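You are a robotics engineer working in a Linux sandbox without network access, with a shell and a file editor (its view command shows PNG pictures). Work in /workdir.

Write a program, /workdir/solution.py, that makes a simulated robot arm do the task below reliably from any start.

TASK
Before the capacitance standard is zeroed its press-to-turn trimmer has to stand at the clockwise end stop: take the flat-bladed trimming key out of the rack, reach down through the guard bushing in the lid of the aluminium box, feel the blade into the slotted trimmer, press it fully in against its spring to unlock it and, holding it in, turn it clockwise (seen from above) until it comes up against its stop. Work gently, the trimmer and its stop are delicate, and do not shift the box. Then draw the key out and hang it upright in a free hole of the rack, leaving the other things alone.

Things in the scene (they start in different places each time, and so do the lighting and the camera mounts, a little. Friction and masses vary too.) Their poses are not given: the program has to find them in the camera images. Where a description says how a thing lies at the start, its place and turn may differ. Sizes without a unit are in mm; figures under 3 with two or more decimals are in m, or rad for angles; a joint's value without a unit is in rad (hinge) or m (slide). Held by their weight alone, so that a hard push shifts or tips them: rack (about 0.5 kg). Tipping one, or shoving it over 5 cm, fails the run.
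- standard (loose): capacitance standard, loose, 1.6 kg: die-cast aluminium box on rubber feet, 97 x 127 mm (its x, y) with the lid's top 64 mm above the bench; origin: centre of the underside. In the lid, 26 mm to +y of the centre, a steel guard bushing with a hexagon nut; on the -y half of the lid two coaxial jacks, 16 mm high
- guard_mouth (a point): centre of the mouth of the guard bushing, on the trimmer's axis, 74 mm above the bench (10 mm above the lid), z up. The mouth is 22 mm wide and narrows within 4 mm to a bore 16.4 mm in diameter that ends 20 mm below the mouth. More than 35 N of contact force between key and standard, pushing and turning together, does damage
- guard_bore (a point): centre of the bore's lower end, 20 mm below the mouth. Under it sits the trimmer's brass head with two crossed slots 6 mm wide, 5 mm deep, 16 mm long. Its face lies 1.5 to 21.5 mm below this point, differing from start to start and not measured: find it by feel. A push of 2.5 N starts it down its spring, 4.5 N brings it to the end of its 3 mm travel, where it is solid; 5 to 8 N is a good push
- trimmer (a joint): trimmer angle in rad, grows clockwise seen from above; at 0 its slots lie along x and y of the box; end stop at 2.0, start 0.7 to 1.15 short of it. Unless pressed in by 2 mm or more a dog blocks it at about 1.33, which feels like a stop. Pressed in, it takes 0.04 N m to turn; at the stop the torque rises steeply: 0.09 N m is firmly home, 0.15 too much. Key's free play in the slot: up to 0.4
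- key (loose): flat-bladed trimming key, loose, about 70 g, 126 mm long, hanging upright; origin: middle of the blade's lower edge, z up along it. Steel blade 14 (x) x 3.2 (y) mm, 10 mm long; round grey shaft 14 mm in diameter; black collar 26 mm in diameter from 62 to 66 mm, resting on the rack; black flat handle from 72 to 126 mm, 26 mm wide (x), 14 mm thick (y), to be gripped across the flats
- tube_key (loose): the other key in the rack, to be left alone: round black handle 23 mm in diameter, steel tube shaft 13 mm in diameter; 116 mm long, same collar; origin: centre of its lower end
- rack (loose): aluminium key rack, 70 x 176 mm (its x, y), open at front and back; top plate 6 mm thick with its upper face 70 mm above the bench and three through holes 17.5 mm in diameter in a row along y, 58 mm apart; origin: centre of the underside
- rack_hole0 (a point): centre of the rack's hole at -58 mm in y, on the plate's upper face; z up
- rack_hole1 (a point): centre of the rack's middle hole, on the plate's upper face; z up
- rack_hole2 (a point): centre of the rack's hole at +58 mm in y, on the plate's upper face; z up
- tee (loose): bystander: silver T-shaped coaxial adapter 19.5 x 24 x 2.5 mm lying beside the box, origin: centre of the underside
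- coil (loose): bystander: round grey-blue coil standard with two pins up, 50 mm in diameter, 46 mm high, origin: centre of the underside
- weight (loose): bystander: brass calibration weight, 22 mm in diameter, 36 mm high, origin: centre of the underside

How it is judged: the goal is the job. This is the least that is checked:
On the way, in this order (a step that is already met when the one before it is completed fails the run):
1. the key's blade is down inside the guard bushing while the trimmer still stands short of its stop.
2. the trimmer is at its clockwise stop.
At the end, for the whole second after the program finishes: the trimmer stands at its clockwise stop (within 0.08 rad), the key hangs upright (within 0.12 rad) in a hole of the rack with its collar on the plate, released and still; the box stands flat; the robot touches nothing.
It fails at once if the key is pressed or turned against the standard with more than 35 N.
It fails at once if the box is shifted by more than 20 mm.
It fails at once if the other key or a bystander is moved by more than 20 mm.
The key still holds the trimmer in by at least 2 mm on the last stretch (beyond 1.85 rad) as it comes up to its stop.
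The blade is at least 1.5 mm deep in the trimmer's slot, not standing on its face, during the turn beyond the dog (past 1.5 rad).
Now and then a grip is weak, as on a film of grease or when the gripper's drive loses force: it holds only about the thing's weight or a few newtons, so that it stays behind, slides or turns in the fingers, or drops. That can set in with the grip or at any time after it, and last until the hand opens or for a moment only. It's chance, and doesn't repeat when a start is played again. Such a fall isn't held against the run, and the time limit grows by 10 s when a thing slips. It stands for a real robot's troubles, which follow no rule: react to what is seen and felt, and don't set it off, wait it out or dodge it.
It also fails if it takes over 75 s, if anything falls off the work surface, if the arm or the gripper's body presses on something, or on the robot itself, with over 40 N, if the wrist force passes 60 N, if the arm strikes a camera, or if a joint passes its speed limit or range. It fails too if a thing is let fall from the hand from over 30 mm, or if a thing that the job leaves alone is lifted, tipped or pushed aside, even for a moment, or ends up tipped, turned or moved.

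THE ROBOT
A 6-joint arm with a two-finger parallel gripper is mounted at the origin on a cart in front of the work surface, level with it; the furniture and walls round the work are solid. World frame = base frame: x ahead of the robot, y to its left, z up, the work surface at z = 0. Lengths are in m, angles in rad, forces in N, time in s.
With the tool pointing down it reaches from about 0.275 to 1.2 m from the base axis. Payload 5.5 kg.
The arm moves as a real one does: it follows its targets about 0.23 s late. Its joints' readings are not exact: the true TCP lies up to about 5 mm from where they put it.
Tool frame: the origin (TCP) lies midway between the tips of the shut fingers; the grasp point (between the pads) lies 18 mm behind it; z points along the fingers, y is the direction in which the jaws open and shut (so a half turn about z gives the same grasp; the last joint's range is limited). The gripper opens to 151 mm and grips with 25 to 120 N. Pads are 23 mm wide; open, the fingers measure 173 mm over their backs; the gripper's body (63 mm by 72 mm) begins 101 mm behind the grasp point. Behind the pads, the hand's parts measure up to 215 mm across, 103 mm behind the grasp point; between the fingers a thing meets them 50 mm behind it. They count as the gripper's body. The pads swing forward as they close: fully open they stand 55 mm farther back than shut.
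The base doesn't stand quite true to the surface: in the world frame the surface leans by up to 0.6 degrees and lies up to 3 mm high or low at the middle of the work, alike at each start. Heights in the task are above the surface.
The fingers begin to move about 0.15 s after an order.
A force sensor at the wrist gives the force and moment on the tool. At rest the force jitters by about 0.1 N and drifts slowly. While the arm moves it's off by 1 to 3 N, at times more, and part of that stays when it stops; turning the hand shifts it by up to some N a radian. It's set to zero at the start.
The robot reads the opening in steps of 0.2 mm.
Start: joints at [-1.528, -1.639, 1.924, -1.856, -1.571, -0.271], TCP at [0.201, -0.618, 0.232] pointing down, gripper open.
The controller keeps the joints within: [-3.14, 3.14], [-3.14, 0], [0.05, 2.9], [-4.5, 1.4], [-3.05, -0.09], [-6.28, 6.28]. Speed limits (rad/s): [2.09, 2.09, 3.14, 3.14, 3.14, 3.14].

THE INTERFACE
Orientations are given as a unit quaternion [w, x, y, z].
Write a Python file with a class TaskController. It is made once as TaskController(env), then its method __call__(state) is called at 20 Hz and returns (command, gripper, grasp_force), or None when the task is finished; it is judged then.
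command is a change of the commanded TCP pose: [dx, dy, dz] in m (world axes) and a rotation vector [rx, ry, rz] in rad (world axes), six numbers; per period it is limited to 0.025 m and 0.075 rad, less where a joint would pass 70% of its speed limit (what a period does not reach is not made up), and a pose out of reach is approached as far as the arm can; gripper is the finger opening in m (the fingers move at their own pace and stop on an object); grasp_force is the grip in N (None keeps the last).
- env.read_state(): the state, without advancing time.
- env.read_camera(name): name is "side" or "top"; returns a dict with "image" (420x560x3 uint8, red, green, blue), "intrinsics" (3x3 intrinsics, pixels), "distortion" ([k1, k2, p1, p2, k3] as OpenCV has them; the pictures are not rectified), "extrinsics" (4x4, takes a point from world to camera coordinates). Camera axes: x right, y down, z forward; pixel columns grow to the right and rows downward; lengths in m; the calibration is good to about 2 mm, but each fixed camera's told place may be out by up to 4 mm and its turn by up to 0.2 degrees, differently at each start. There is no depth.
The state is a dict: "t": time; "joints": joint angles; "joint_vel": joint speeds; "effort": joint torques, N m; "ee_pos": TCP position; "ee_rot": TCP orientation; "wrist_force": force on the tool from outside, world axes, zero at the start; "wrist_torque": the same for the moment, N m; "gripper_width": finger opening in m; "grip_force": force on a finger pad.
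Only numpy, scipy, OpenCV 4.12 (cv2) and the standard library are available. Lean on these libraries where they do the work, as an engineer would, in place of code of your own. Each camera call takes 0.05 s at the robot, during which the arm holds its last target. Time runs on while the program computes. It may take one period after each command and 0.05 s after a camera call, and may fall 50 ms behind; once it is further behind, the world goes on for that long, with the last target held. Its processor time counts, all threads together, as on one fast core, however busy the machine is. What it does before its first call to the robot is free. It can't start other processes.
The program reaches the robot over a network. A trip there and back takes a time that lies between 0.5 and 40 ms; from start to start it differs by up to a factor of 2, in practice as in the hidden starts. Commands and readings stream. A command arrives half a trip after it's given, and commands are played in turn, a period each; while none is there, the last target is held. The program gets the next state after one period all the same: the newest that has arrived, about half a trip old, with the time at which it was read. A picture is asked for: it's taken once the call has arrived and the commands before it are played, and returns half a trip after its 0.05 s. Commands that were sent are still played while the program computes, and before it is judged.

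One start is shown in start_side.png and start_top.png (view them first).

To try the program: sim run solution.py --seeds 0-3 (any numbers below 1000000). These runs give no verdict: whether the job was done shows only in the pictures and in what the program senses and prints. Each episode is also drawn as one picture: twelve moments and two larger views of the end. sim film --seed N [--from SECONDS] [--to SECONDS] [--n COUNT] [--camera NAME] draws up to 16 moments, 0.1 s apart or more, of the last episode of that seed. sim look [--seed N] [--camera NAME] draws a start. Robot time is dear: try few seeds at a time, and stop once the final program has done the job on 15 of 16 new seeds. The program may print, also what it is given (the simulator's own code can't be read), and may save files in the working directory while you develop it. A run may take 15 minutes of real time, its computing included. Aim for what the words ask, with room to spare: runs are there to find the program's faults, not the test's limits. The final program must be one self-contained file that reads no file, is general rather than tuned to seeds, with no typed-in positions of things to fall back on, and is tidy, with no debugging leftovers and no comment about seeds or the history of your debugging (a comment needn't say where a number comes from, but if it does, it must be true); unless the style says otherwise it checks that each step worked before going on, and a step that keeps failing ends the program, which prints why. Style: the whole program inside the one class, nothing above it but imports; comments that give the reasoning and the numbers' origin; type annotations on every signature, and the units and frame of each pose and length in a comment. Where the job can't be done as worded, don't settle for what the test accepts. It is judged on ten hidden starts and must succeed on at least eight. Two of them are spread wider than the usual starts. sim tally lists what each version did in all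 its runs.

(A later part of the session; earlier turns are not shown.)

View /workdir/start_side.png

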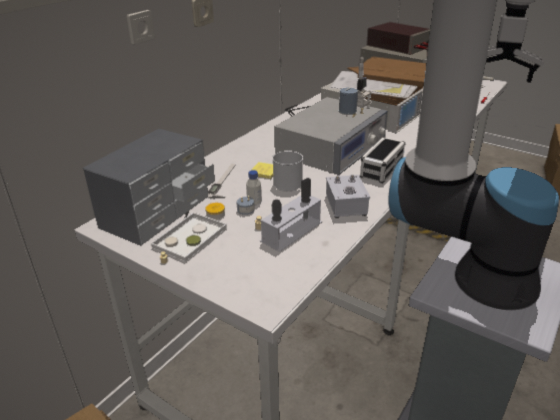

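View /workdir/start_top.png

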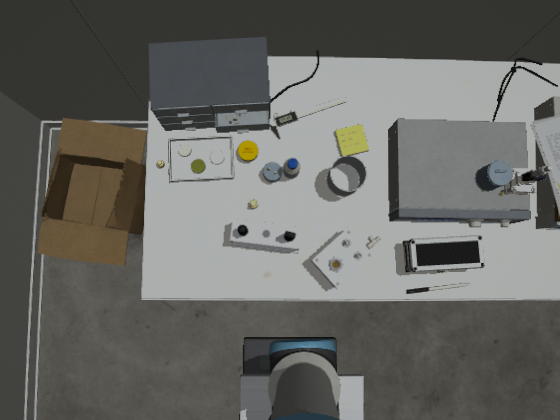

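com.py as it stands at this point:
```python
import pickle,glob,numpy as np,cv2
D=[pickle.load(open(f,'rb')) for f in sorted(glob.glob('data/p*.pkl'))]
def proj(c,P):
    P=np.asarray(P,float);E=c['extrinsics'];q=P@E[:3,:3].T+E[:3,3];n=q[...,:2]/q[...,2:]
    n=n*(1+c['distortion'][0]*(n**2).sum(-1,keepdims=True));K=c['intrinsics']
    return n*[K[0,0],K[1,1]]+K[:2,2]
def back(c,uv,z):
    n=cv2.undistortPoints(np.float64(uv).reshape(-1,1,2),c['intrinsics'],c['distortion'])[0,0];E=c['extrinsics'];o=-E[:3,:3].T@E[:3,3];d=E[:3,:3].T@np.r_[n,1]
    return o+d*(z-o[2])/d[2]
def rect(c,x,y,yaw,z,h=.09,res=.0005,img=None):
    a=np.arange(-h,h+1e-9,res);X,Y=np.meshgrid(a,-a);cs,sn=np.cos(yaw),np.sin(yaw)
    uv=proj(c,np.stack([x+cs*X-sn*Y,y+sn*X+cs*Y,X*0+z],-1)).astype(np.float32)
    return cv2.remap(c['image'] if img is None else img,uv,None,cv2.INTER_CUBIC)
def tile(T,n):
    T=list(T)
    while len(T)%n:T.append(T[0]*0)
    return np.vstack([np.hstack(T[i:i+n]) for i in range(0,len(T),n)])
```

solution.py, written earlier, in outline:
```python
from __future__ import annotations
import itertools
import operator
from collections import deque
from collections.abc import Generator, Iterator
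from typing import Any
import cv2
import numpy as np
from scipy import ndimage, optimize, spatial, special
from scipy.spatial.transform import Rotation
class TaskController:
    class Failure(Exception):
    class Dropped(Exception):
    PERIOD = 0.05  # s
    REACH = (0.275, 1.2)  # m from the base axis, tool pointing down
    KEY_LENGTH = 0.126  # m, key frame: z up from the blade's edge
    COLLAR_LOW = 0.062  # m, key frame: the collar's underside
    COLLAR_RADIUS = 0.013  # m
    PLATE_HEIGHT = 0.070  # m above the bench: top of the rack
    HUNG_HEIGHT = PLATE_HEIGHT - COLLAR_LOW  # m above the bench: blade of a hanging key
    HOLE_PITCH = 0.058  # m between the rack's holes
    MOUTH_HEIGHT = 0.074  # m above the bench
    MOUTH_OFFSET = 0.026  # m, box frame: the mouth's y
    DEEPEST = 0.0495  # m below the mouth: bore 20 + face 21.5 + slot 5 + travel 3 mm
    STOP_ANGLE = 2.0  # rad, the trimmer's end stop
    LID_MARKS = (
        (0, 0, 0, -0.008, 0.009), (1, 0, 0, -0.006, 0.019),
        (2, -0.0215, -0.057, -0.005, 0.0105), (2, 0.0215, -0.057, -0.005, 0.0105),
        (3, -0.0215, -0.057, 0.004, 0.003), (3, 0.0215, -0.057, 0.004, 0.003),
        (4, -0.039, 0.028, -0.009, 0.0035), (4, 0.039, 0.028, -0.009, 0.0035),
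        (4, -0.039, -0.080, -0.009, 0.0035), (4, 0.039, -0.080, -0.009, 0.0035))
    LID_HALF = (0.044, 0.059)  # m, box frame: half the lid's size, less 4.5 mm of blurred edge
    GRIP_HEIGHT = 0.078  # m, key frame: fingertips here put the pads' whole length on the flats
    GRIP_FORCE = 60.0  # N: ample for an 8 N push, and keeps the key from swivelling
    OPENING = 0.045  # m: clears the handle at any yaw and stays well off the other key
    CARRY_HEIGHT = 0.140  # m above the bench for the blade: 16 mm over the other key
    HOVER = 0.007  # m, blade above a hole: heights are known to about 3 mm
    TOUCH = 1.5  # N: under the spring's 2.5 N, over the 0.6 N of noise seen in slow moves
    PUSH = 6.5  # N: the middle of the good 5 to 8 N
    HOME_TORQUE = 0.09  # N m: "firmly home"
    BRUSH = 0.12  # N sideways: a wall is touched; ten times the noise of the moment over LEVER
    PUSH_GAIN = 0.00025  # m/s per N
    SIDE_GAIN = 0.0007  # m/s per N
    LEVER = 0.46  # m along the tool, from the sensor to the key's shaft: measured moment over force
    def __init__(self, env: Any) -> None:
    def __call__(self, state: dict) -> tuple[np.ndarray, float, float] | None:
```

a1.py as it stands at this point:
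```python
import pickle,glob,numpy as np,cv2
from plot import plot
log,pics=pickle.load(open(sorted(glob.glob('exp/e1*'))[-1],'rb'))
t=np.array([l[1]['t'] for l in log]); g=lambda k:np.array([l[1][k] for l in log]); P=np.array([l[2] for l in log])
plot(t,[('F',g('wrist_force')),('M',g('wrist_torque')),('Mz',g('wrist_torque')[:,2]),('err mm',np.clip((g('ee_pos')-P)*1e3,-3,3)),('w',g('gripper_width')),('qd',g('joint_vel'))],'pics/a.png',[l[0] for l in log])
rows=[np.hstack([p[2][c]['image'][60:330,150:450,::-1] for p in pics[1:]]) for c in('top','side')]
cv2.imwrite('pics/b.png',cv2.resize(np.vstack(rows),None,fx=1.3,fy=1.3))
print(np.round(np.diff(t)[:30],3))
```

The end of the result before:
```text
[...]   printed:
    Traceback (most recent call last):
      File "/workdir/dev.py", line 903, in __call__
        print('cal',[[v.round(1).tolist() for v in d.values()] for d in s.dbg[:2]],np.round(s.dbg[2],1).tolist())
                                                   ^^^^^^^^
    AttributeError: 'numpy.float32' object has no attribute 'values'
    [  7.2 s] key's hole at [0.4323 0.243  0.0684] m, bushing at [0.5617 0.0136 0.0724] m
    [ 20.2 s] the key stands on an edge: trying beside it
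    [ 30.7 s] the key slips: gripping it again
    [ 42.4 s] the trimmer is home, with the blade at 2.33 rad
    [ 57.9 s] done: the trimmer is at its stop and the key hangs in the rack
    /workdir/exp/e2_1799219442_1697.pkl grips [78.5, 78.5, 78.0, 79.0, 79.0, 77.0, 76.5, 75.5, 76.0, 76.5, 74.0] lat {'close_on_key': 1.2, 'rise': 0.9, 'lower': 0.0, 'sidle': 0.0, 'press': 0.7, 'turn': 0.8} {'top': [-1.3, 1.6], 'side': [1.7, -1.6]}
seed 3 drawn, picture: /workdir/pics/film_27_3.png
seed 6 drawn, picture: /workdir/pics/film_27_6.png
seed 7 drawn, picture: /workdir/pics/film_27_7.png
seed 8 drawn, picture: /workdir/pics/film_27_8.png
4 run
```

```bash
cd /workdir; sed -i '/self.dbg = profile/d' p2_vision.py; cat > a6.py <<'E'
import pickle,glob,numpy as np,cv2,sys
from scipy.spatial.transform import Rotation as R
from solution import TaskController as TC
from com import tile
T=[];U=[]
for f in sys.argv[1:]:
  log,pics,info=pickle.load(open(f,'rb'));c=TC(None)
  for t,s,v,st in pics:
    v['grey']=cv2.cvtColor(v['image'],cv2.COLOR_RGB2GRAY).astype(np.float32);c.state=s;r=R.from_quat(s['ee_rot'],scalar_first=True)
    if 'calibrate' in st or (v['name']=='top' and t>1) or abs(r.apply([0,0,1])[2])<.95:
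        c.pixel_shift={'top':np.zeros(2),'side':np.zeros(2)}
        sh=c.fit_fingertips(v);u=c.project(v,s['ee_pos']);x,y=np.int32(u)-[16,16];K=7
        im=cv2.resize(v['image'][y:y+33,x:x+33,::-1],None,fx=K,fy=K,interpolation=0);im=(255*(im/255)**.7).astype(np.uint8)
        p=c.outlines(v,c.fingers,s['ee_pos'],r);e=c.outlines(v,c.finger_ends,s['ee_pos'],r);s0,con=c.black_shift(v,p,8,e)
        cv2.polylines(im,[np.int32((p[0]+(s0 if sh is None else sh)-[x,y]+.5)*K)],True,(0,255,0) if sh is not None else (255,0,255))
        for q in c.black_edges(v,[e[0]+s0],2): cv2.circle(im,tuple(np.int32((q-[x,y]+.5)*K).tolist()),1,(0,0,255),-1)
        cv2.putText(im,'%s %.1f %s'%(f[-8:-4],t,None if sh is None else sh.round(1)),(2,12),0,.4,(255,0,0));U.append(im)
    elif t>1 and len(T)<24:
        c.pixel_shift=info['shift'];u=c.project(v,s['ee_pos']);x,y=np.int32(u)-[15,15];K=7
        im=cv2.resize(v['image'][y:y+55,x:x+31,::-1],None,fx=K,fy=K,interpolation=0);im=(255*(im/255)**.7).astype(np.uint8)
        g=c.see_grip(v);cv2.putText(im,'%.1f %s'%(t,None if g is None else round(g*1e3,1)),(2,12),0,.5,(0,255,0))
        col=v['grey'][y:y+55,x+15];cv2.polylines(im,[np.int32(np.c_[col,(np.arange(55)+.5)*K])],False,(0,0,255));T.append(im)
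cv2.imwrite('pics/a.png',tile(T,8));cv2.imwrite('pics/b.png',tile(U,8))
E
python3 a6.py exp/*_1699.pkl exp/*_1697.pkl exp/*_1694.pkl exp/*_1695.pkl
```

View /workdir/pics/a.png

View /workdir/pics/b.png

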